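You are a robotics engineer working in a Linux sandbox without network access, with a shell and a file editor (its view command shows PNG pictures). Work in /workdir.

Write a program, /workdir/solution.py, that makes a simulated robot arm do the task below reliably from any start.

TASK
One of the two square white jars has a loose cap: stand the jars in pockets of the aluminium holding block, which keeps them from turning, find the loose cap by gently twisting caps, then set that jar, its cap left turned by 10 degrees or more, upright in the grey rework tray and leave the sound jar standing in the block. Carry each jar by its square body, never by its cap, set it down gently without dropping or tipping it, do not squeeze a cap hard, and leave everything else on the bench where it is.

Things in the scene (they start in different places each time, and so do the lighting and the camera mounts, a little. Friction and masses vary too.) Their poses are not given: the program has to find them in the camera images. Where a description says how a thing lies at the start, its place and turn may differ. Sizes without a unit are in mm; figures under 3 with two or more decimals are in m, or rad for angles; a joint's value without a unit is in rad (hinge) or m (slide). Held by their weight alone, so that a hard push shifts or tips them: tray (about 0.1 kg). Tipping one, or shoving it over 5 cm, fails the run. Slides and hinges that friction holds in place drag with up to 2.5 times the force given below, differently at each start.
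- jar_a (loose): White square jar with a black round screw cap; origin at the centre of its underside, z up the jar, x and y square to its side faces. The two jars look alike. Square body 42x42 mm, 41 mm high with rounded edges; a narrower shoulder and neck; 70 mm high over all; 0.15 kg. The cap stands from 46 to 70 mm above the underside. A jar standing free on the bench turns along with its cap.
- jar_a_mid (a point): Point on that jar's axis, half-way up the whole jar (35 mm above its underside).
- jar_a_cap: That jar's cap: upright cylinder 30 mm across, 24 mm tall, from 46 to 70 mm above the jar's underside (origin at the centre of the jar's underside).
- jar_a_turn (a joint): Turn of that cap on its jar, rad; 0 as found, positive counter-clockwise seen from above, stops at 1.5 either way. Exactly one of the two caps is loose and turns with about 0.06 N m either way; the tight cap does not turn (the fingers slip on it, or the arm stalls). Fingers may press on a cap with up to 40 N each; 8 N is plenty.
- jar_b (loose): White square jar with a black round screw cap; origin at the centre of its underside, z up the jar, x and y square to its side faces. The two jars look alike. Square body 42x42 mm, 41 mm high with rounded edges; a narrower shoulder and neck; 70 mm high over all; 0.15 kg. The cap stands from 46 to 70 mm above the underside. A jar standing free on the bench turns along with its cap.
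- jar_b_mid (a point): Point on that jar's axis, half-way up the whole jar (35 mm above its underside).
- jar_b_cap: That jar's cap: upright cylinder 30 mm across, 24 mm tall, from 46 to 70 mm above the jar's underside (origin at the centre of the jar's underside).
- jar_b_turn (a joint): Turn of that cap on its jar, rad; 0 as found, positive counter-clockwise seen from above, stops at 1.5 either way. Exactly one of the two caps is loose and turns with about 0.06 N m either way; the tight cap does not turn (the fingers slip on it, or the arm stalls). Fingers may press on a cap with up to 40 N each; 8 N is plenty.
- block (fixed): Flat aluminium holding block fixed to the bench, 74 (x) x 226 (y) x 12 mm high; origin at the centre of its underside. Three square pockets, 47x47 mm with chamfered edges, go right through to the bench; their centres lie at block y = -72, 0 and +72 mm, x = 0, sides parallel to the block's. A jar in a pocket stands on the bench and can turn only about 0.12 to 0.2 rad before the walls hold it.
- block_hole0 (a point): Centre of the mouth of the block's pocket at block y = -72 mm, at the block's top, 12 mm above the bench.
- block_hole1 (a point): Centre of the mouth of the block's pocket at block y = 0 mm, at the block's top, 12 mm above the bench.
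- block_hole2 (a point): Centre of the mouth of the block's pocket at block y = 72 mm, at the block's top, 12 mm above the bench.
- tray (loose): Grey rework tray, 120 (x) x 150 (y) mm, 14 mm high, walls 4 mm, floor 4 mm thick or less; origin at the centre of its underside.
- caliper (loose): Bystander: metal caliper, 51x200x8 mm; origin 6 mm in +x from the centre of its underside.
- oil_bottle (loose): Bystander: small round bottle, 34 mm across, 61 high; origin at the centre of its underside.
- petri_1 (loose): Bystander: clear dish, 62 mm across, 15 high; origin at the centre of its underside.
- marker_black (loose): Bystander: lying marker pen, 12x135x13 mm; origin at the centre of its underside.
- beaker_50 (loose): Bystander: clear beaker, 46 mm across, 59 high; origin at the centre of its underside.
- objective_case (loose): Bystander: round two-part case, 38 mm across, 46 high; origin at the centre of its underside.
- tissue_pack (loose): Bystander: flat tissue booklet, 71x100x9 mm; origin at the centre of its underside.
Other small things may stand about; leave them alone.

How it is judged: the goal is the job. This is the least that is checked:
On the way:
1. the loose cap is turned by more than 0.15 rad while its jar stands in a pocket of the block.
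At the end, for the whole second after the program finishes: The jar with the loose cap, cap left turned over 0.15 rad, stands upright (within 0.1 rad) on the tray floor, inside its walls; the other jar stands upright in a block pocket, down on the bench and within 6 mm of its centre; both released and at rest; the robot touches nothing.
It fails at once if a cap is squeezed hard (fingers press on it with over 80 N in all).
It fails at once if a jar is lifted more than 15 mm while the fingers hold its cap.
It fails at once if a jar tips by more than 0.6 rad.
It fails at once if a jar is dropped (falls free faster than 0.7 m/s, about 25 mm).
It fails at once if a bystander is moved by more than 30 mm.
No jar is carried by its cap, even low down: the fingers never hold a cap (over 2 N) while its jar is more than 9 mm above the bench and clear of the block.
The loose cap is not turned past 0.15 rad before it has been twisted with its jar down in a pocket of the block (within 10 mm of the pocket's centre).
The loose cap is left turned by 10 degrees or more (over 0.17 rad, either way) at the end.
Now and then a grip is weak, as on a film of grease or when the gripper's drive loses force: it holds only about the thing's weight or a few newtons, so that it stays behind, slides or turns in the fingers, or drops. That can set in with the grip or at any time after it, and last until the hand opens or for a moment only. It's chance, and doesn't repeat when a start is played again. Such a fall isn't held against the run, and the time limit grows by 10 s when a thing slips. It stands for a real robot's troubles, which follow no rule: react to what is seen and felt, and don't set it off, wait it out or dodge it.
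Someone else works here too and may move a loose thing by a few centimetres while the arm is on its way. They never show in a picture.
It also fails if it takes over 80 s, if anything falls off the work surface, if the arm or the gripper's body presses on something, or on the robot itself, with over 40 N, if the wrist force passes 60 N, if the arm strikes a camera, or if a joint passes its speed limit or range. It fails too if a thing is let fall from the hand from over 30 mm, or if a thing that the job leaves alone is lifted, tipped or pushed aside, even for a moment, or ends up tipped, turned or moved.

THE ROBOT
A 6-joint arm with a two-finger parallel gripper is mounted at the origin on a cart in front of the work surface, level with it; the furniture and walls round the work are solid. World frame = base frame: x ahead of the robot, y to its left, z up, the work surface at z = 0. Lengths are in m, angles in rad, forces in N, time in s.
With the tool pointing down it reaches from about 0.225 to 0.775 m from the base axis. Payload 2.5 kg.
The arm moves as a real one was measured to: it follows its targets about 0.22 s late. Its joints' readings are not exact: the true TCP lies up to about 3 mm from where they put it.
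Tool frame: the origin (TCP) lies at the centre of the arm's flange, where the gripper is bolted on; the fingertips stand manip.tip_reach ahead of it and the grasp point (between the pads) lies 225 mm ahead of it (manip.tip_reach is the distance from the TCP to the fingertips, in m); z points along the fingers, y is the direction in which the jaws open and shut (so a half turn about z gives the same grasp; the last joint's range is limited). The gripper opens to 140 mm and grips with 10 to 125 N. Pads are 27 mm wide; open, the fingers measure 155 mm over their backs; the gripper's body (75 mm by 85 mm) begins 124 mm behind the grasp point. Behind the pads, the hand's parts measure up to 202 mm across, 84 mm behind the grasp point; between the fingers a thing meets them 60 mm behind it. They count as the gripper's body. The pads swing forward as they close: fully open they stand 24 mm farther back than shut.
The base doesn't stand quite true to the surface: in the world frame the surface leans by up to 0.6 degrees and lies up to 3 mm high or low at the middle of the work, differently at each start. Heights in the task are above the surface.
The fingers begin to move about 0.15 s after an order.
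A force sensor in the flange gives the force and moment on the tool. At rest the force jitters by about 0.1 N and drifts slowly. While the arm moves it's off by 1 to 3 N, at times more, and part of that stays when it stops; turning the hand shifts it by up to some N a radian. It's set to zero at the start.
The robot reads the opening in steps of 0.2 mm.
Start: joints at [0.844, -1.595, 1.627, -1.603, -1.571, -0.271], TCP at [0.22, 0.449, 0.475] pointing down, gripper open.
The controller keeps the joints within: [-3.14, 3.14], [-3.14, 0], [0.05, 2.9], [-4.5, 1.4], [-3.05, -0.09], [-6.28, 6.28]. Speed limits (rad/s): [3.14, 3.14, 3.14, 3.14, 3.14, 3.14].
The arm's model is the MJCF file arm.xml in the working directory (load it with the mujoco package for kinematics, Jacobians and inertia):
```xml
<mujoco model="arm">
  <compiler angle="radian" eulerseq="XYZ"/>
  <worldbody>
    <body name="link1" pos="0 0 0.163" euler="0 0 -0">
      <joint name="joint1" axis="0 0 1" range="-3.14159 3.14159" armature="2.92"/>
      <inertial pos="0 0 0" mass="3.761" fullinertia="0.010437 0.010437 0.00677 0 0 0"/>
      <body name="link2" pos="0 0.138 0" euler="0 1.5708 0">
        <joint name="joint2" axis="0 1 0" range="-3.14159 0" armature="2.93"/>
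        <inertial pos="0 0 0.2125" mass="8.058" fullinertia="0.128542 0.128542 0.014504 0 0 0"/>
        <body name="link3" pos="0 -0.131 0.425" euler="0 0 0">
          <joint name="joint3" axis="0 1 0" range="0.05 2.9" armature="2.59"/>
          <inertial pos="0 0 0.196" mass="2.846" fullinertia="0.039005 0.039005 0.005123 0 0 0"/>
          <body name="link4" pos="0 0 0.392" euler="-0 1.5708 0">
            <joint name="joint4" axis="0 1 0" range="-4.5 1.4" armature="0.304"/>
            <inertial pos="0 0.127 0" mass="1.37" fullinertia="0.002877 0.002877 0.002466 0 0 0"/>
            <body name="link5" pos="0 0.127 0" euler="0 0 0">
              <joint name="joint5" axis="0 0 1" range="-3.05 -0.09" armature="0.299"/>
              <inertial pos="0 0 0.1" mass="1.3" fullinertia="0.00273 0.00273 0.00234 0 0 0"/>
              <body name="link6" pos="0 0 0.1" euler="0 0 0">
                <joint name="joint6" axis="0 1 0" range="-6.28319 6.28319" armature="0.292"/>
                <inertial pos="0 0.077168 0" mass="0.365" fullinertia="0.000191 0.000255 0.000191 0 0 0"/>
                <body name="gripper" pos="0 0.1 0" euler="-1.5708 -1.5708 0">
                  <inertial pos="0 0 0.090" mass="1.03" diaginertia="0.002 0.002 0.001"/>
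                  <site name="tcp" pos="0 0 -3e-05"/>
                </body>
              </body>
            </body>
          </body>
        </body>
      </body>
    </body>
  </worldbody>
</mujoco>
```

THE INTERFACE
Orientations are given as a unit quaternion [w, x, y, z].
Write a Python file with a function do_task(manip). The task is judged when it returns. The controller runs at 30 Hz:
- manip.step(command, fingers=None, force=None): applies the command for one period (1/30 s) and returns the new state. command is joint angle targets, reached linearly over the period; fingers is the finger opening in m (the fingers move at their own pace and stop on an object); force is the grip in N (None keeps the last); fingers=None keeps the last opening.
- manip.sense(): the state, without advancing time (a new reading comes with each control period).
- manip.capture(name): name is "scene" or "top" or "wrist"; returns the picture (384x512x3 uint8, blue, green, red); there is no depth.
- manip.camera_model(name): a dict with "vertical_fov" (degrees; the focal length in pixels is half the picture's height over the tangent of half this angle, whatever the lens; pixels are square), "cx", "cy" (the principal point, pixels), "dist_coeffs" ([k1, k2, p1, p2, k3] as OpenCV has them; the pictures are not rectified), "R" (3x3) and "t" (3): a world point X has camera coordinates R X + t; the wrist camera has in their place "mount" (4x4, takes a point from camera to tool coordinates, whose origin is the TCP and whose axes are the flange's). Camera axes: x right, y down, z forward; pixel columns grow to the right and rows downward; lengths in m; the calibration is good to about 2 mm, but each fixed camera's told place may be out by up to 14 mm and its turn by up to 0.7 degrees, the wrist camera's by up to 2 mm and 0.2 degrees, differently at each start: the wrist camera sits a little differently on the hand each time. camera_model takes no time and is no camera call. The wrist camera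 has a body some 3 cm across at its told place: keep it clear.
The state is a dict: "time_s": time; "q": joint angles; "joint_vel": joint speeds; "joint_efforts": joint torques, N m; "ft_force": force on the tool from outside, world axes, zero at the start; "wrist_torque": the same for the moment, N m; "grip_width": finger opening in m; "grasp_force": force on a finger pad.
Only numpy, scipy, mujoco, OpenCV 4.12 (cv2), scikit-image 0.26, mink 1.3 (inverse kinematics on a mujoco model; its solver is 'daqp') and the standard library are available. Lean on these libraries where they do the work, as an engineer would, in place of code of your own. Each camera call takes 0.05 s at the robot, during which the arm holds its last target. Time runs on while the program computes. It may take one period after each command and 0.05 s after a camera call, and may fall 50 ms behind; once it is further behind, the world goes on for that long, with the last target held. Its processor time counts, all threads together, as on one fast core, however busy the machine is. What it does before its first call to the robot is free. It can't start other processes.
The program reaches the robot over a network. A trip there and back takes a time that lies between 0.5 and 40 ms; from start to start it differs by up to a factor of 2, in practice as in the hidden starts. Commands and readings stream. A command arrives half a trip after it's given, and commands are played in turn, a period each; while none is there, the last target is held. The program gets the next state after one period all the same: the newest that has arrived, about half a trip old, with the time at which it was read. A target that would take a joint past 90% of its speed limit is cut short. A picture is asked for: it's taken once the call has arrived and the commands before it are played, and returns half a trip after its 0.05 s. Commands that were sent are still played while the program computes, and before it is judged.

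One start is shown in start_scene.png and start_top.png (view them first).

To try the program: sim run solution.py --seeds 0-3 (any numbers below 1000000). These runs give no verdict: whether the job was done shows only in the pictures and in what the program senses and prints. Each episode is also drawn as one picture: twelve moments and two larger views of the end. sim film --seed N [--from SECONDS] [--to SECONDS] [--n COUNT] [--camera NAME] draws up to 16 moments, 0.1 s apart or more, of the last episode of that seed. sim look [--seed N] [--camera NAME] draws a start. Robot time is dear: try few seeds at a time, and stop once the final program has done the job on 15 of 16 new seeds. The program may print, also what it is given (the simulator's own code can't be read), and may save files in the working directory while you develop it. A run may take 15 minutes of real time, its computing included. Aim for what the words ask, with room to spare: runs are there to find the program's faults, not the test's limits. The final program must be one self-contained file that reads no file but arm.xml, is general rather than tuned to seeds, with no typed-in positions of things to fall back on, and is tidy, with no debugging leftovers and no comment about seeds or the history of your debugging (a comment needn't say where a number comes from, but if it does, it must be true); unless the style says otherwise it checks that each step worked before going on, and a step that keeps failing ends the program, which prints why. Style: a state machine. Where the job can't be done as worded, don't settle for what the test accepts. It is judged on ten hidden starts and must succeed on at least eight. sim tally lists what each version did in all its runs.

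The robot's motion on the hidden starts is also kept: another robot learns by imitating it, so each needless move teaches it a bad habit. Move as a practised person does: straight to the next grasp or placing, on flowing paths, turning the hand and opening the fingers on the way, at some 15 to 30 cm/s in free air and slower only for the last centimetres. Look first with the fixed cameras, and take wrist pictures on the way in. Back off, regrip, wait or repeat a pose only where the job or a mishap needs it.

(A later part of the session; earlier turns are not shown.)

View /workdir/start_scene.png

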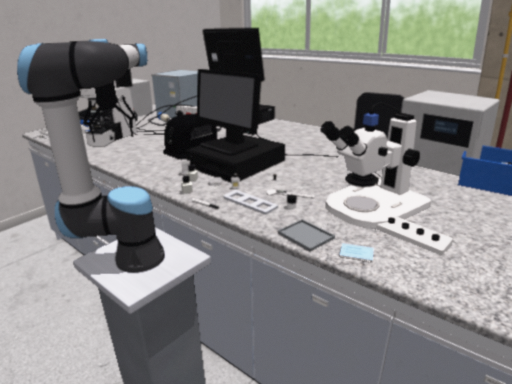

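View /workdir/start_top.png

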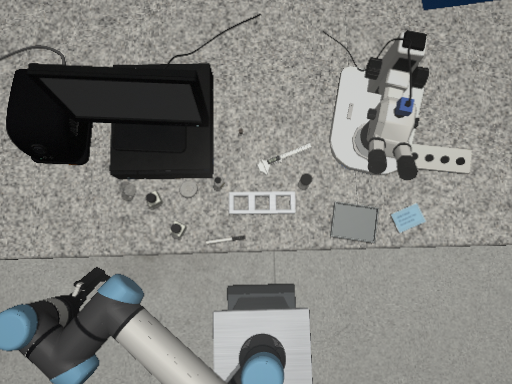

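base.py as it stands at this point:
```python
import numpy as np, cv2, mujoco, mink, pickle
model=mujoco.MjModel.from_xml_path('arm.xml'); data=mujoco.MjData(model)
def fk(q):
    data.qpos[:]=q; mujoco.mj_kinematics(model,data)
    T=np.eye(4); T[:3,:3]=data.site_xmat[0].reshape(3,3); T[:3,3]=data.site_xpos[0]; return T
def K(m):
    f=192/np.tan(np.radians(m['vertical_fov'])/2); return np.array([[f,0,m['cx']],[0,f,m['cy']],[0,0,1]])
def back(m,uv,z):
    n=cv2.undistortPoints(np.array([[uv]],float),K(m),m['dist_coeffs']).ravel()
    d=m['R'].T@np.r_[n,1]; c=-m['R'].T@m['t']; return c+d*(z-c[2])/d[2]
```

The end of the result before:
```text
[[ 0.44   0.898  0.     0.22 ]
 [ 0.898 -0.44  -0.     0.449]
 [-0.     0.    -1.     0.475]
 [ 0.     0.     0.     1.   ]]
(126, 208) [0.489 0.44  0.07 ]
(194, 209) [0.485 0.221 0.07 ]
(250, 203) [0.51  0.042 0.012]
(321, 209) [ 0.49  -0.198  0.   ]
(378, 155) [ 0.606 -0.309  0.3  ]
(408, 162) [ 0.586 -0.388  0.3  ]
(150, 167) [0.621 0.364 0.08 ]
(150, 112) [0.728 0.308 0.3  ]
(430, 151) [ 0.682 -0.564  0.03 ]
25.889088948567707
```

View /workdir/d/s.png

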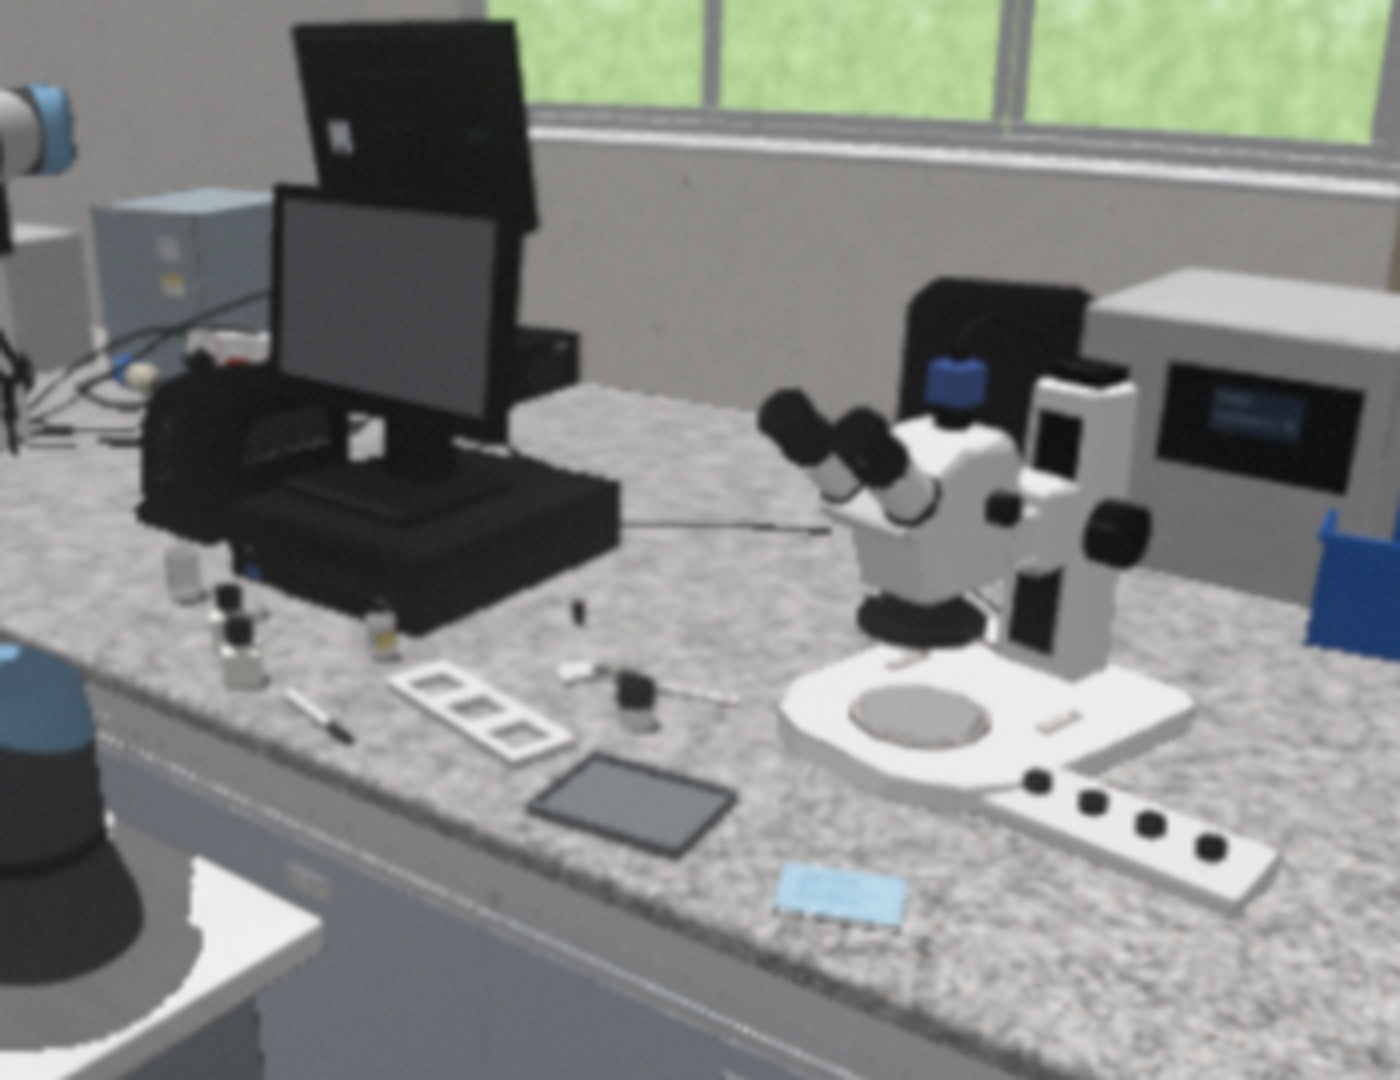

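```bash
cd /workdir; python -c "
from base import *
p=pickle.load(open('d/p1_42536.pkl','rb'))
def tri(a,b):
    A=[];B=[]
    for m,uv in ((p['top_m'],a),(p['scene_m'],b)):
        c=-m['R'].T@m['t']; d=back(m,uv,0)-c; d/=np.linalg.norm(d); P=np.eye(3)-np.outer(d,d); A.append(P);B.append(P@c)
    return np.linalg.lstsq(np.vstack(A),np.hstack(B))[0].round(3)
cv2.imwrite('d/s.png',np.vstack([cv2.resize(p['top'][100:290,70:490],None,fx=3.5,fy=3.5,interpolation=cv2.INTER_CUBIC),cv2.resize(p['wrist'],(1470,1102))[:700]]))
print(tri((378,160),(130+785/4,20+410/4)),tri((408,165),(130+860/4,20+430/4)),tri((209,166),(130+415/4,20+560/4)))
"
```

View /workdir/d/s.png

```text
[ 0.588 -0.303  0.34 ] [ 0.574 -0.381  0.337] [0.622 0.169 0.099]
```

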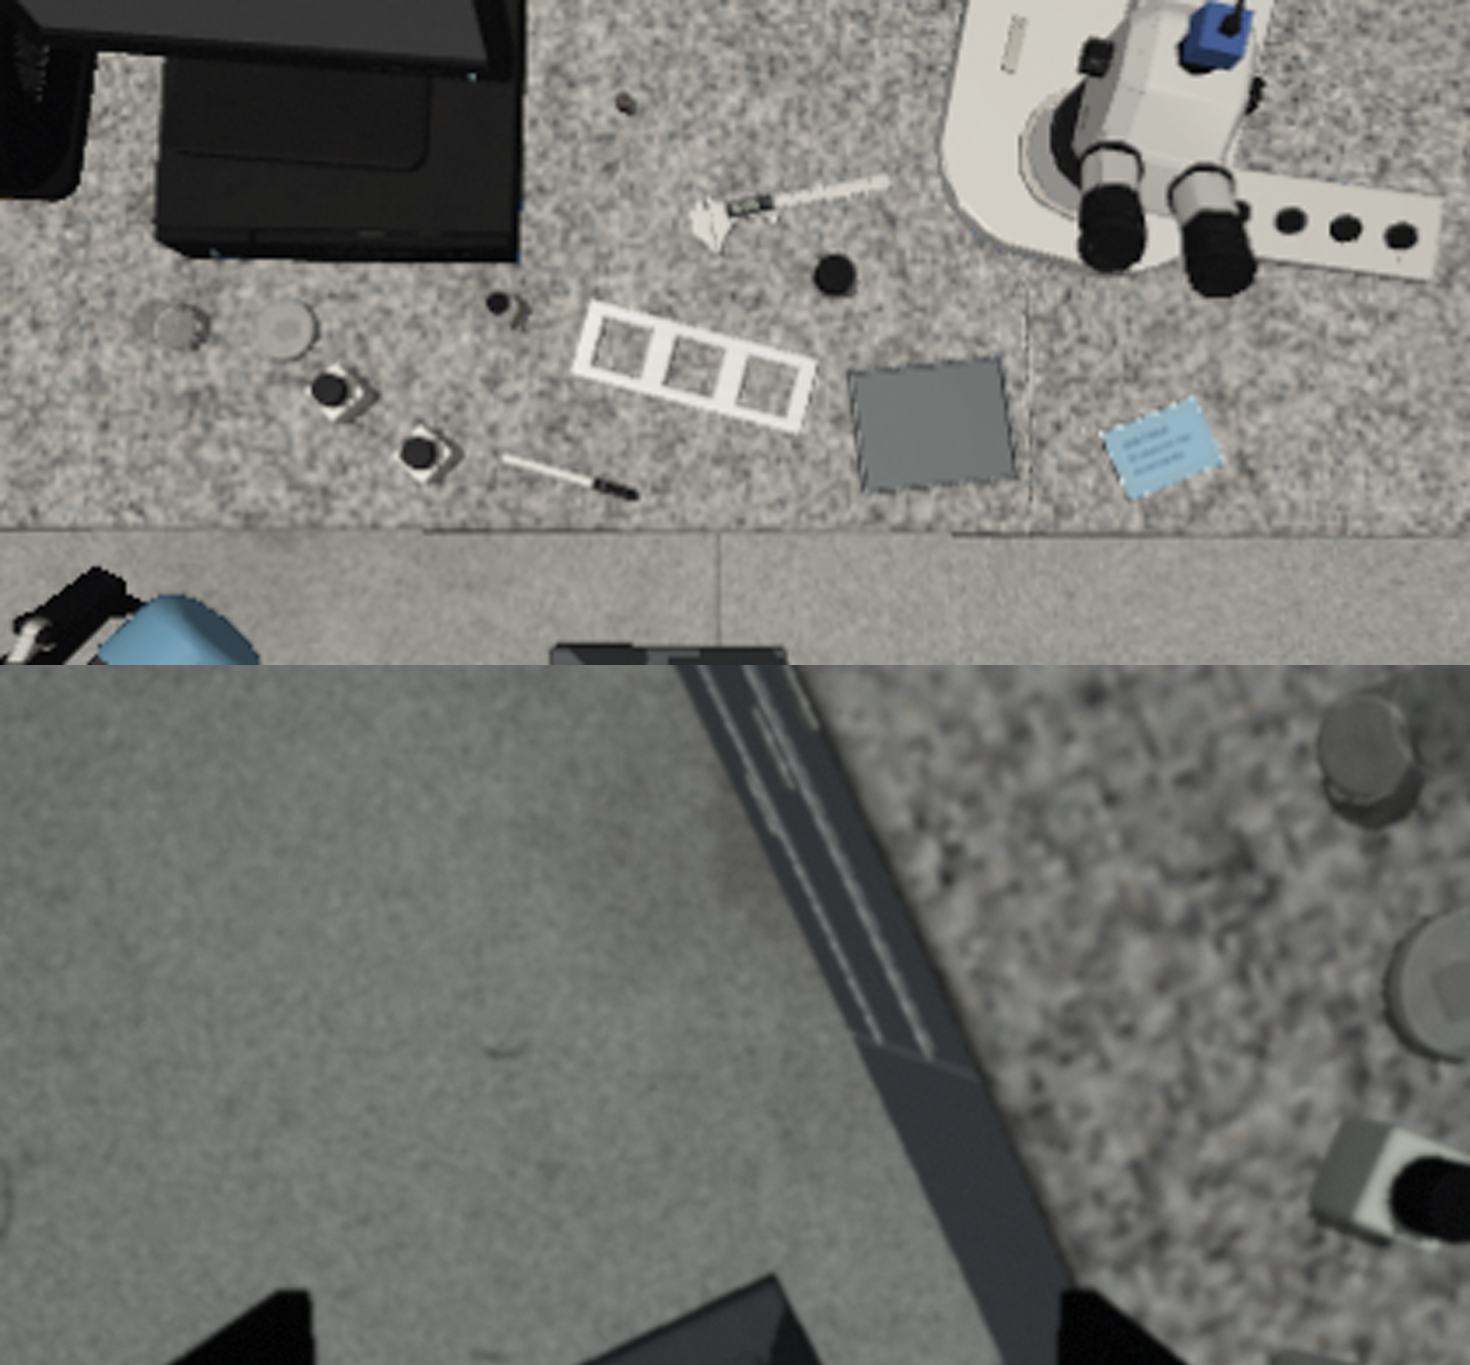

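```bash
cd /workdir; python -c "
from base import *
p=pickle.load(open('d/p0_91638.pkl','rb'))
print(np.abs(p['top'].astype(int)-cv2.imread('pics/look_1.png')).mean(), p['top_m']['t'])
m=p['top_m']
for uv,z in [((126,208),.07),((194,209),.07),((250,203),.012),((321,209),.0),((378,160),.34),((408,165),.34)]: print(uv,back(m,uv,z).round(3))
"
```

```text
0.0 [0.01335713 0.49187249 1.30661206]
(126, 208) [0.454 0.428 0.07 ]
(194, 209) [0.446 0.213 0.07 ]
(250, 203) [0.467 0.035 0.012]
(321, 209) [ 0.443 -0.202  0.   ]
(378, 160) [ 0.543 -0.298  0.34 ]
(408, 165) [ 0.529 -0.373  0.34 ]
```

```bash
cd /workdir; cat > core.py <<'E'
import numpy as np, cv2, mujoco, mink, pickle, time
DT=1/30
class Arm:
    def __init__(s,m):
        s.m=m; s.model=mujoco.MjModel.from_xml_path('arm.xml'); s.cfg=mink.Configuration(s.model)
        s.task=mink.FrameTask('tcp','site',1.0,1.0)
        s.st=m.sense(); s.cfg.update(s.st['q']); T=s.cfg.get_transform_frame_to_world('tcp','site').as_matrix()
        s.p=np.r_[T[:2,3],T[2,3]-m.tip_reach,np.arctan2(T[1,0],T[0,0])]
        s.log=[]; s.pics=[]; s.f=None; s.F=None
    def step(s,p):
        c,n=np.cos(p[3]),np.sin(p[3]); T=np.array([[c,n,0,p[0]],[n,-c,0,p[1]],[0,0,-1,p[2]+s.m.tip_reach],[0,0,0,1]])
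        s.task.set_target(mink.SE3.from_matrix(T))
        for _ in range(2): s.cfg.integrate_inplace(mink.solve_ik(s.cfg,[s.task],1.0,'daqp',1e-9,limits=[]),1.0)
        s.st=s.m.step(s.cfg.q,fingers=s.f,force=s.F); s.p=np.array(p,float); s.log.append(dict(s.st,cmd=s.cfg.q.copy(),p=s.p))
    def go(s,p,T,snap=()):
        a=s.p.copy(); n=int(T*30)
        for i in range(1,n+1):
            u=i/n; s.step(a+(np.array(p)-a)*u**3*(10-15*u+6*u*u))
            if i in snap: s.snap()
    def wait(s,T):
        for _ in range(int(T*30)): s.step(s.p)
    def snap(s):
        b=s.m.sense(); im=s.m.capture('wrist'); s.pics.append(dict(im=im,b=b,a=s.m.sense(),i=len(s.log)))
    def save(s,n): pickle.dump(dict(log=s.log,pics=s.pics,cam=s.m.camera_model('wrist')),open(n,'wb'))
E
cat core.py > s1.py; cat >> s1.py <<'E'
def do_task(m):
    a=Arm(m); h=np.pi/2; a.f=0.066
    a.go([.454,.428,.16,h],1.3); a.wait(.6); a.snap()
    a.go([.454,.428,.09,h],.6); a.wait(.5); a.snap()
    a.go([.446,.213,.10,h],1.2,(10,18,26)); a.wait(.6); a.snap()
    a.f=0.042
    a.go([.467,-.035,.11,h],1.3,(20,)); a.wait(.6); a.snap()
    a.go([.443,-.2,.11,h],1.); a.wait(.6); a.snap()
    a.save('d/s1.pkl')
E
sim run s1.py --seeds 1 --film; python -c "
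from base import *
d=pickle.load(open('d/s1.pkl','rb'))
ims=[p['im'] for p in d['pics']]
cv2.imwrite('d/s.png',np.vstack([np.hstack(ims[3*r:3*r+3]) for r in range(3)]))
for p in d['pics']: print(p['b']['time_s'],p['a']['time_s'],[l['time_s'] for l in d['log'][p['i']:p['i']+3]])
"
```

View /workdir/d/s.png

```text
seed 1: ran (10.06 s)
  peaks (forces smoothed over 0.04 s; joint_speed as a share of its limit): {'wrist_N': 1.09, 'joint_speed': 0.32}
seed 1 drawn, picture: /workdir/pics/film_3_1.png
1 run
1.9 1.95 [1.9833, 2.0167, 2.05]
3.05 3.1 [3.1333, 3.1667, 3.2]
3.4333 3.4833 [3.5167, 3.55, 3.5833]
3.75 3.8083 [3.8417, 3.875, 3.9083]
4.075 4.125 [4.1583, 4.1917, 4.225]
5.0583 5.1083 [5.1417, 5.175, 5.2083]
5.775 5.825 [5.8583, 5.8917, 5.925]
7.0583 7.1083 [7.1417, 7.175, 7.2083]
8.7083 8.7583 []
```

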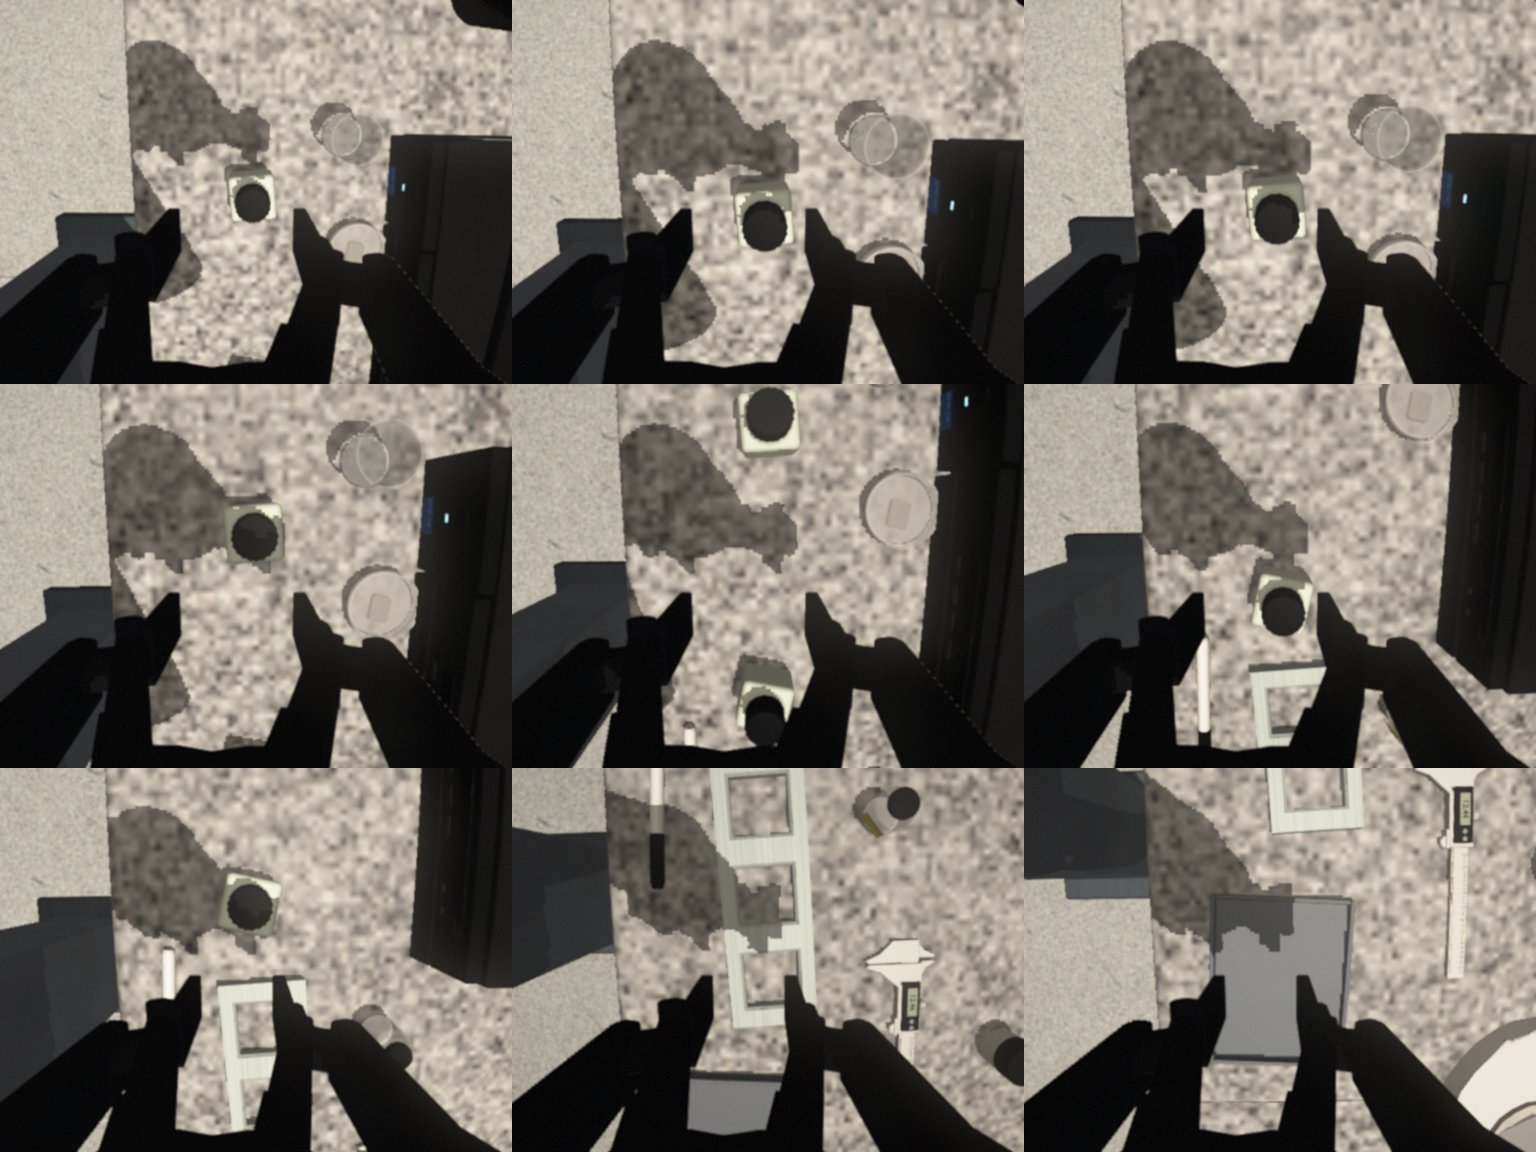

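```bash
cd /workdir; python -c "
from base import *
d=pickle.load(open('d/s1.pkl','rb'))
P=[p['im'] for p in d['pics']]
z=lambda i,x,y:cv2.resize(P[i][y:y+128,x:x+128],None,fx=4,fy=4,interpolation=cv2.INTER_CUBIC)
cv2.imwrite('d/s.png',np.vstack([np.hstack([z(0,190,130),z(1,190,150),z(5,195,150)]),np.hstack([z(7,190,0),z(7,190,130),z(8,180,110)])]))
L=d['log']; t=np.array([l['time_s'] for l in L]); q=np.array([l['q'] for l in L]); c=np.array([l['cmd'] for l in L])
for l in L[:62:2]: print(l['time_s'],(fk(l['cmd'])[:3,3]*1e3).round(1),(fk(l['q'])[:3,3]*1e3).round(1),l['ft_force'].round(1),l['wrist_torque'].round(3),round(l['grip_width'],4))
"
```

View /workdir/d/s.png

View /workdir/pics/film_3_1.png

```text
0.0333 [220.1 449.  475.1] [220.1 449.  475.1] [-0.1 -0.   0.2] [-0.003 -0.004  0.007] 0.14
0.1 [221.  448.9 474.8] [220.1 449.  475.1] [ 0.2 -0.   0.1] [ 0.     0.008 -0.   ] 0.14
0.1667 [224.1 448.6 473.9] [220.2 448.9 475.1] [-0.2  0.5  0.1] [ 0.017  0.016 -0.005] 0.1377
0.2333 [230.2 448.1 472. ] [220.9 448.9 474.9] [-0.1 -0.  -0.3] [0.02  0.037 0.006] 0.1218
0.3 [239.8 447.2 469.1] [222.9 448.7 474.3] [-0.9  0.4  0.2] [0.01  0.079 0.004] 0.1051
0.3667 [252.9 446.  465.1] [226.8 448.4 473.1] [-1.3  0.   0. ] [0.024 0.115 0.013] 0.0884
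0.4333 [269.2 444.6 460.2] [233.3 447.9 471.2] [-1.3  0.3  0.2] [0.008 0.136 0.015] 0.0718
0.5 [288.2 442.9 454.4] [242.7 447.2 468.4] [-1.3  1.3  1.2] [0.008 0.148 0.   ] 0.0661
0.5667 [309.2 441.  448. ] [255.1 446.3 464.7] [-0.2  1.5  1.7] [ 0.021  0.129 -0.001] 0.0659
0.6333 [331.4 439.  441.2] [270.4 445.2 460.1] [-1.5  0.9 -0.8] [0.016 0.117 0.006] 0.0659
0.7 [353.8 437.  434.4] [288.1 443.9 454.8] [-0.2  0.5 -1.1] [0.007 0.09  0.002] 0.0659
0.7667 [375.6 435.  427.8] [307.6 442.4 448.9] [ 0.1  1.6 -0.4] [ 0.014  0.039 -0.004] 0.0659
0.8333 [395.7 433.2 421.6] [328.3 440.7 442.7] [-0.9  0.6  0.4] [0.029 0.006 0.005] 0.0659
0.9 [413.4 431.6 416.2] [349.2 438.9 436.4] [0.5 1.4 0.1] [ 0.016 -0.036  0.01 ] 0.0659
0.9667 [428.2 430.3 411.8] [369.7 437.1 430.1] [ 1.7  1.4 -0.3] [ 0.016 -0.06   0.009] 0.0659
1.0333 [439.5 429.3 408.3] [388.8 435.2 424.3] [0.4 0.3 1.3] [ 0.012 -0.09  -0.015] 0.0659
1.1 [447.3 428.6 405.9] [405.9 433.5 419. ] [ 0.3  1.3 -0.3] [ 0.001 -0.125  0.003] 0.0659
1.1667 [451.8 428.2 404.6] [420.3 431.9 414.5] [ 0.5  0.9 -1.3] [ 0.    -0.139  0.015] 0.0659
1.2333 [453.7 428.  404. ] [431.8 430.6 410.8] [ 1.3  1.8 -0.2] [-0.006 -0.142 -0.   ] 0.0659
1.3 [454.  428.  403.9] [440.3 429.6 408.1] [1.3 1.4 1. ] [-0.011 -0.12  -0.014] 0.0659
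1.3667 [454.  428.  403.9] [445.9 429.  406.3] [1.7 1.8 0.7] [ 0.008 -0.099 -0.001] 0.0659
1.4333 [454.  428.  403.9] [449.4 428.5 405.3] [ 2.3  2.2 -0.7] [ 0.008 -0.072  0.008] 0.0659
1.5 [454.  428.  403.9] [451.4 428.3 404.6] [ 1.1  1.3 -0. ] [ 0.016 -0.039  0.001] 0.0659
1.5667 [454.  428.  403.9] [452.6 428.2 404.3] [ 1.1  1.8 -0.2] [-0.    -0.033  0.012] 0.0659
1.6333 [454.  428.  403.9] [453.2 428.1 404.1] [0.9 2.1 0. ] [ 0.008 -0.01  -0.017] 0.0659
1.7 [454.  428.  403.9] [453.6 428.  404. ] [0.9 1.6 0.1] [ 0.016 -0.018 -0.004] 0.0659
1.7667 [454.  428.  403.9] [453.8 428.  404. ] [1.  1.7 0.2] [ 0.023 -0.008 -0.012] 0.0659
1.8333 [454.  428.  403.9] [453.9 428.  403.9] [0.8 1.5 0.1] [ 0.009 -0.015 -0.007] 0.0659
1.9 [454.  428.  403.9] [453.9 428.  403.9] [1.1 1.7 0.1] [ 0.005 -0.001  0.003] 0.0659
2.0167 [454.  428.  403.1] [454.  428.  403.9] [0.8 1.8 0.3] [ 0.015  0.006 -0.008] 0.0659
2.0833 [454.  428.  398.6] [454.  428.  403.8] [1.  1.9 0.3] [ 0.012  0.009 -0.003] 0.0659
```

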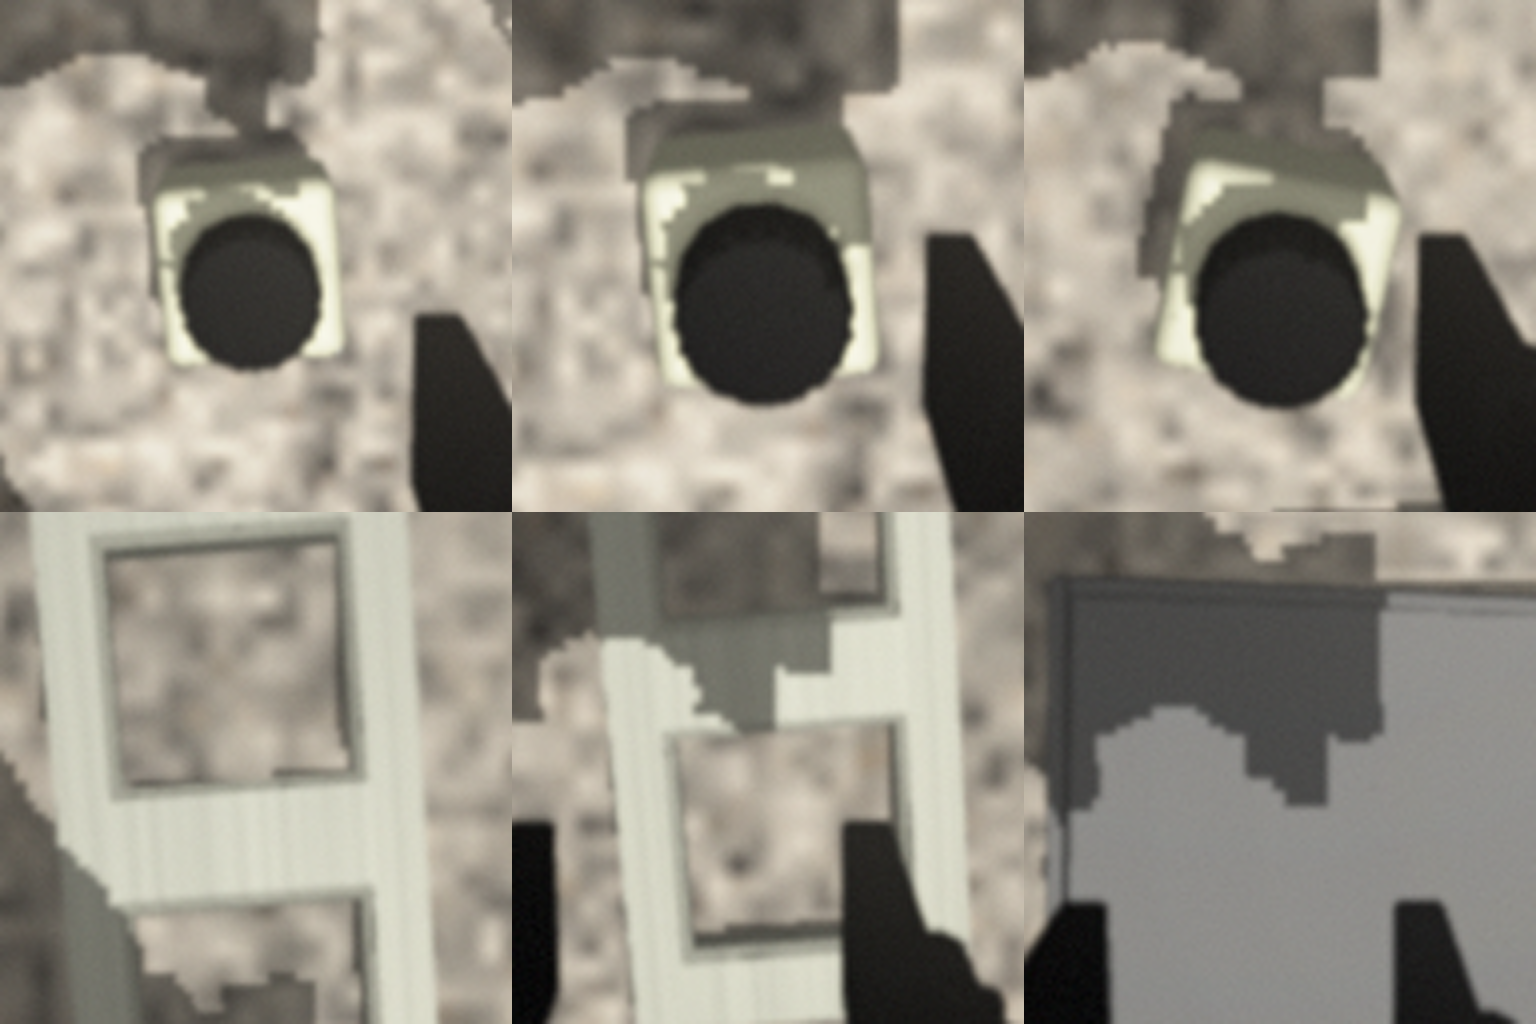

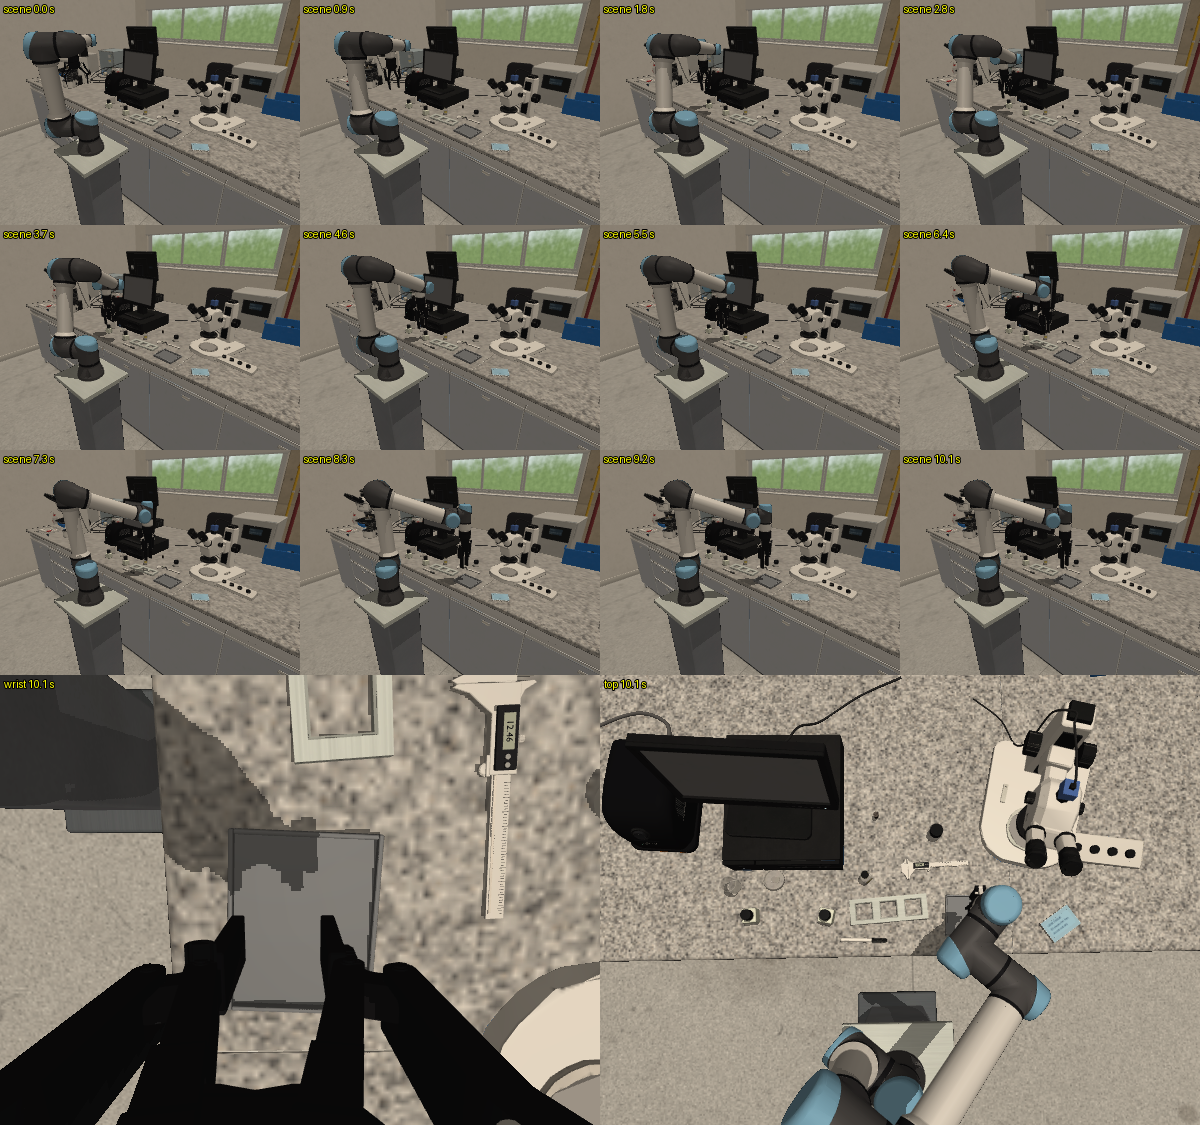

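```bash
cd /workdir; mkdir -p tops; for i in $(seq 3 18); do cp pics/look_$i.png tops/$((i-1)).png; done; cp pics/look_1.png tops/1.png
for s in $(seq 18 64); do f=$(sim look --seed $s --camera top | sed 's/picture: //'); mv $f tops/$s.png; done
cat > vis.py <<'E'
import cv2
import numpy as np
from scipy.ndimage import map_coordinates
from scipy.optimize import least_squares
from skimage.feature import peak_local_max

JAR_WIDTH, BODY_TOP = 0.042, 0.041
CAP_RADIUS, CAP_BOTTOM, CAP_TOP = 0.015, 0.046, 0.070
BLOCK_SIZE, BLOCK_TOP = (0.074, 0.226), 0.012
POCKET_MOUTH, POCKET_YS = 0.051, (-0.072, 0.0, 0.072)
TRAY_FLOOR_SIZE, TRAY_FLOOR = (0.112, 0.142), 0.004
REACH = (0.30, 0.75)


def wrap(angle, period):
    """The angle's equivalent within half a period of zero."""
    return (angle + period / 2) % period - period / 2


def rot(yaw):
    c, s = np.cos(yaw), np.sin(yaw)
    return np.array([[c, -s, 0], [s, c, 0], [0, 0, 1]])


def place(pose, points):
    """World coordinates of points given in the frame pose = (x, y, z, yaw)."""
    return np.asarray(points) @ rot(pose[3]).T + pose[:3]


def box_distance(x, y, size):
    """Signed distance from the sides of a centred rectangle, negative inside."""
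    return np.maximum(np.abs(x) - size[0] / 2, np.abs(y) - size[1] / 2)


def block_face(x, y):
    pockets = [box_distance(x, y - c, (POCKET_MOUTH, POCKET_MOUTH)) for c in POCKET_YS]
    return np.maximum(box_distance(x, y, BLOCK_SIZE), -np.min(pockets, axis=0))


def tray_face(x, y):
    return box_distance(x, y, TRAY_FLOOR_SIZE)


class View:
    """A picture and the camera that took it; `pose` takes camera to world coordinates."""

    def __init__(self, image, model, pose):
        self.colour = image.astype(np.float32)
        self.grey = self.colour.mean(axis=2)
        focal = image.shape[0] / 2 / np.tan(np.radians(model["vertical_fov"]) / 2)
        self.K = np.array([[focal, 0, model["cx"]], [0, focal, model["cy"]], [0, 0, 1]])
        self.dist = np.asarray(model["dist_coeffs"], float)
        self.R, self.origin = pose[:3, :3], pose[:3, 3]

    def sample(self, image, points):
        """Values of one of this view's images at world points; NaN outside the picture."""
        cam = (points - self.origin) @ self.R
        x, y = cam[..., 0] / cam[..., 2], cam[..., 1] / cam[..., 2]
        k1, k2, p1, p2, k3 = self.dist
        r2 = x * x + y * y
        gain = np.where(r2 < 1, 1 + r2 * (k1 + r2 * (k2 + r2 * k3)), 10)
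        u = self.K[0, 0] * (x * gain + 2 * p1 * x * y + p2 * (r2 + 2 * x * x)) + self.K[0, 2]
        v = self.K[1, 1] * (y * gain + 2 * p2 * x * y + p1 * (r2 + 2 * y * y)) + self.K[1, 2]
        return cv2.remap(image, u.astype(np.float32), v.astype(np.float32), cv2.INTER_LINEAR,
                         borderValue=(np.nan,) * 3)

    def slide(self, points, z):
        """Points moved along their lines of sight to the height z."""
        rays = points - self.origin
        return self.origin + rays * ((z - self.origin[2]) / rays[..., 2])[..., None]

    def pixel_size(self, point):
        return np.linalg.norm(point - self.origin) / self.K[0, 0]


def grid(centre, half, z, step):
    """Level grid of world points; rows run along x and columns along y."""
    nx, ny = (int(round(h / step)) for h in half)
    x, y = np.mgrid[-nx:nx + 1, -ny:ny + 1] * step
    return np.dstack([x + centre[0], y + centre[1], np.full_like(x, z)])


def roughness(grey):
    """+1 on speckle and edges, -1 on plain surfaces, 0 where nothing is seen."""
    level = np.log(grey + 10)
    slope = cv2.Sobel(level, -1, 1, 0) ** 2 + cv2.Sobel(level, -1, 0, 1) ** 2
    plain = 0.2 ** 2
    return np.nan_to_num((slope - plain) / (slope + plain))


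def match_face(rough, points, face, radius, yaws):
    """Best pose (x, y, z, yaw) and score of a plain face with a rough border."""
    step = points[1, 0, 0] - points[0, 0, 0]
    local = grid((0, 0), (radius, radius), 0, step)
    best = (-np.inf, None)
    for yaw in yaws:
        turned = local @ rot(yaw)
        distance = face(turned[..., 0], turned[..., 1])
        inside, border = distance < -0.003, np.abs(distance - 0.002) < 0.003
        kernel = (border / border.sum() - inside / inside.sum()).astype(np.float32) / 2
        score = cv2.filter2D(rough, -1, kernel, borderType=cv2.BORDER_CONSTANT)
        cell = np.unravel_index(score.argmax(), score.shape)
        if score[cell] > best[0]:
            best = (score[cell], np.r_[points[cell], yaw])
    return best
E
cat > t1.py <<'E'
from vis import *
import pickle,time
m=pickle.load(open('d/p0_91638.pkl','rb'))['top_m']
T=np.eye(4);T[:3,:3]=m['R'].T;T[:3,3]=-m['R'].T@m['t']
out=[]
for s in range(1,65):
    v=View(cv2.imread(f'tops/{s}.png'),m,T)
    t=time.time()
    P=grid((.52,0),(.24,.7),.01,.003); r=roughness(v.sample(v.grey,P))
    b=match_face(r,P,block_face,.125,np.radians(np.arange(-90,90,4)))
    tr=match_face(r,P,tray_face,.1,np.radians(np.arange(-90,90,6)))
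    print(s,round(b[0],2),b[1].round(3),round(tr[0],2),tr[1].round(3),round(time.time()-t,2))
    if s in (1,6,15,11,14,17): out.append(((r[::-1,::-1]+1)*127).astype(np.uint8))
cv2.imwrite('d/s.png',cv2.resize(np.hstack([np.vstack(out[:3]),np.vstack(out[3:])]),None,fx=1.7,fy=1.7))
E
python t1.py
```

View /workdir/d/s.png

```text
1 0.37 [0.469 0.036 0.01  0.105] 0.82 [ 0.442 -0.198  0.01   0.   ] 0.37
2 0.36 [ 0.457  0.027  0.01  -0.175] 0.78 [ 0.412 -0.255  0.01  -0.209] 0.36
3 0.35 [0.466 0.036 0.01  0.105] 0.77 [ 0.388 -0.27   0.01  -0.209] 0.35
4 0.38 [ 0.445  0.018  0.01  -0.105] 0.8 [ 0.421 -0.306  0.01  -0.209] 0.35
5 0.31 [ 0.49   0.066  0.01  -0.105] 0.78 [ 0.376 -0.258  0.01  -0.209] 0.36
6 0.34 [ 0.433  0.021  0.01  -0.035] 0.75 [ 0.439 -0.222  0.01  -0.105] 0.35
7 0.35 [ 0.463  0.024  0.01  -0.175] 0.8 [ 0.415 -0.204  0.01   0.105] 0.34
8 0.41 [0.418 0.054 0.01  0.105] 0.76 [ 0.382 -0.312  0.01  -0.105] 0.34
9 0.31 [0.457 0.027 0.01  0.035] 0.78 [ 0.43  -0.303  0.01   0.209] 0.35
10 0.32 [ 0.475  0.069  0.01  -0.105] 0.75 [ 0.406 -0.228  0.01   0.209] 0.35
11 0.48 [ 0.406 -0.021  0.01  -0.314] 0.77 [ 0.352 -0.252  0.01  -0.209] 0.36
12 0.35 [ 0.487  0.06   0.01  -0.244] 0.78 [ 0.427 -0.207  0.01  -0.209] 0.35
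13 0.42 [ 0.487  0.018  0.01  -0.244] 0.78 [ 0.394 -0.249  0.01  -0.314] 0.34
14 0.35 [0.514 0.042 0.01  0.244] 0.79 [ 0.457 -0.21   0.01   0.105] 0.34
15 0.35 [ 0.493  0.075  0.01  -0.105] 0.8 [ 0.391 -0.327  0.01  -0.105] 0.36
16 0.35 [ 0.484 -0.027  0.01  -0.244] 0.78 [ 0.409 -0.255  0.01   0.105] 0.36
17 0.4 [0.472 0.021 0.01  0.035] 0.78 [ 0.427 -0.261  0.01   0.   ] 0.36
18 0.31 [ 0.499  0.081  0.01  -0.035] 0.76 [ 0.415 -0.24   0.01   0.   ] 0.34
19 0.3 [ 0.454  0.054  0.01  -0.175] 0.8 [ 0.43  -0.273  0.01   0.   ] 0.36
20 0.42 [0.424 0.021 0.01  0.035] 0.74 [ 0.448 -0.243  0.01   0.314] 0.36
21 0.3 [ 0.397 -0.009  0.01  -0.454] 0.78 [ 0.4   -0.264  0.01  -0.209] 0.36
22 0.32 [ 0.391 -0.015  0.01   0.035] 0.77 [ 0.373 -0.234  0.01   0.105] 0.34
23 0.36 [ 0.508  0.033  0.01  -0.244] 0.69 [ 0.439 -0.234  0.01  -0.209] 0.34
24 0.43 [ 0.424 -0.018  0.01  -0.035] 0.8 [ 0.457 -0.252  0.01  -0.209] 0.35
25 0.33 [ 0.424  0.06   0.01  -0.035] 0.65 [ 0.37  -0.258  0.01   0.   ] 0.35
26 0.31 [0.451 0.057 0.01  0.105] 0.77 [ 0.43  -0.237  0.01  -0.209] 0.38
27 0.33 [ 0.601 -0.573  0.01  -0.175] 0.76 [ 0.415 -0.201  0.01  -0.209] 0.37
28 0.39 [ 0.523  0.036  0.01  -0.384] 0.78 [ 0.379 -0.252  0.01   0.209] 0.36
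29 0.38 [ 0.403  0.003  0.01  -0.175] 0.78 [ 0.379 -0.234  0.01   0.   ] 0.36
30 0.37 [0.43  0.051 0.01  0.175] 0.78 [ 0.475 -0.24   0.01  -0.209] 0.36
31 0.33 [0.523 0.03  0.01  0.105] 0.78 [ 0.43  -0.249  0.01  -0.209] 0.35
32 0.39 [ 0.46   0.027  0.01  -0.105] 0.78 [ 0.385 -0.219  0.01   0.   ] 0.34
33 0.41 [ 0.454  0.009  0.01  -0.175] 0.8 [ 0.367 -0.231  0.01   0.   ] 0.34
34 0.38 [ 0.433 -0.006  0.01  -0.035] 0.78 [ 0.43  -0.282  0.01   0.209] 0.34
35 0.36 [ 0.493 -0.024  0.01   0.175] 0.76 [ 0.37  -0.279  0.01   0.209] 0.34
36 0.35 [ 0.445  0.021  0.01  -0.105] 0.76 [ 0.385 -0.315  0.01   0.105] 0.35
37 0.4 [0.424 0.081 0.01  0.244] 0.79 [ 0.382 -0.294  0.01  -0.209] 0.35
38 0.36 [ 0.394 -0.015  0.01  -0.035] 0.83 [ 0.403 -0.339  0.01   0.   ] 0.34
39 0.37 [ 0.496  0.036  0.01  -0.035] 0.79 [ 0.439 -0.27   0.01  -0.105] 0.34
40 0.38 [ 0.454  0.072  0.01  -0.175] 0.77 [ 0.403 -0.276  0.01  -0.105] 0.34
41 0.37 [0.475 0.051 0.01  0.035] 0.77 [ 0.415 -0.246  0.01   0.   ] 0.32
42 0.36 [0.472 0.027 0.01  0.035] 0.76 [ 0.352 -0.222  0.01   0.105] 0.33
43 0.36 [0.478 0.033 0.01  0.314] 0.76 [ 0.421 -0.228  0.01  -0.105] 0.34
44 0.42 [ 0.409 -0.006  0.01   0.244] 0.76 [ 0.412 -0.273  0.01  -0.105] 0.33
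45 0.42 [ 0.448 -0.009  0.01   0.035] 0.74 [ 0.397 -0.291  0.01   0.   ] 0.34
46 0.36 [ 0.487 -0.048  0.01  -0.035] 0.78 [ 0.424 -0.312  0.01   0.209] 0.36
47 0.4 [ 0.523 -0.021  0.01  -0.314] 0.8 [ 0.439 -0.306  0.01   0.209] 0.35
48 0.38 [ 0.466 -0.003  0.01   0.035] 0.78 [ 0.412 -0.231  0.01   0.   ] 0.34
49 0.29 [ 0.43  -0.027  0.01  -0.105] 0.77 [ 0.412 -0.261  0.01   0.209] 0.35
50 0.31 [ 0.496 -0.009  0.01   0.035] 0.77 [ 0.373 -0.255  0.01   0.   ] 0.36
51 0.35 [ 0.517 -0.006  0.01  -0.244] 0.75 [ 0.403 -0.216  0.01   0.105] 0.35
52 0.43 [ 0.475  0.075  0.01  -0.244] 0.64 [ 0.442 -0.234  0.01  -0.209] 0.36
53 0.38 [ 0.451 -0.018  0.01   0.175] 0.8 [ 0.43  -0.294  0.01   0.   ] 0.36
54 0.29 [ 0.469  0.006  0.01  -0.035] 0.76 [ 0.373 -0.252  0.01  -0.209] 0.35
55 0.34 [ 0.481  0.123  0.01  -0.035] 0.78 [ 0.409 -0.246  0.01   0.209] 0.35
56 0.35 [0.49  0.036 0.01  0.175] 0.7 [ 0.433 -0.261  0.01   0.   ] 0.35
57 0.38 [ 0.403 -0.021  0.01  -0.244] 0.77 [ 0.403 -0.273  0.01   0.105] 0.34
58 0.35 [ 0.43   0.105  0.01  -0.105] 0.78 [ 0.451 -0.291  0.01  -0.209] 0.35
59 0.32 [ 0.445  0.09   0.01  -0.035] 0.76 [ 0.37  -0.258  0.01   0.209] 0.35
60 0.46 [ 0.463 -0.021  0.01   0.244] 0.76 [ 0.412 -0.294  0.01   0.209] 0.37
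61 0.33 [0.427 0.036 0.01  0.105] 0.79 [ 0.424 -0.276  0.01   0.209] 0.35
62 0.4 [ 0.493  0.021  0.01  -0.244] 0.77 [ 0.388 -0.237  0.01   0.105] 0.34
63 0.34 [ 0.481 -0.009  0.01  -0.105] 0.77 [ 0.4   -0.318  0.01  -0.105] 0.34
64 0.33 [0.427 0.03  0.01  0.035] 0.79 [ 0.367 -0.267  0.01   0.   ] 0.34
```

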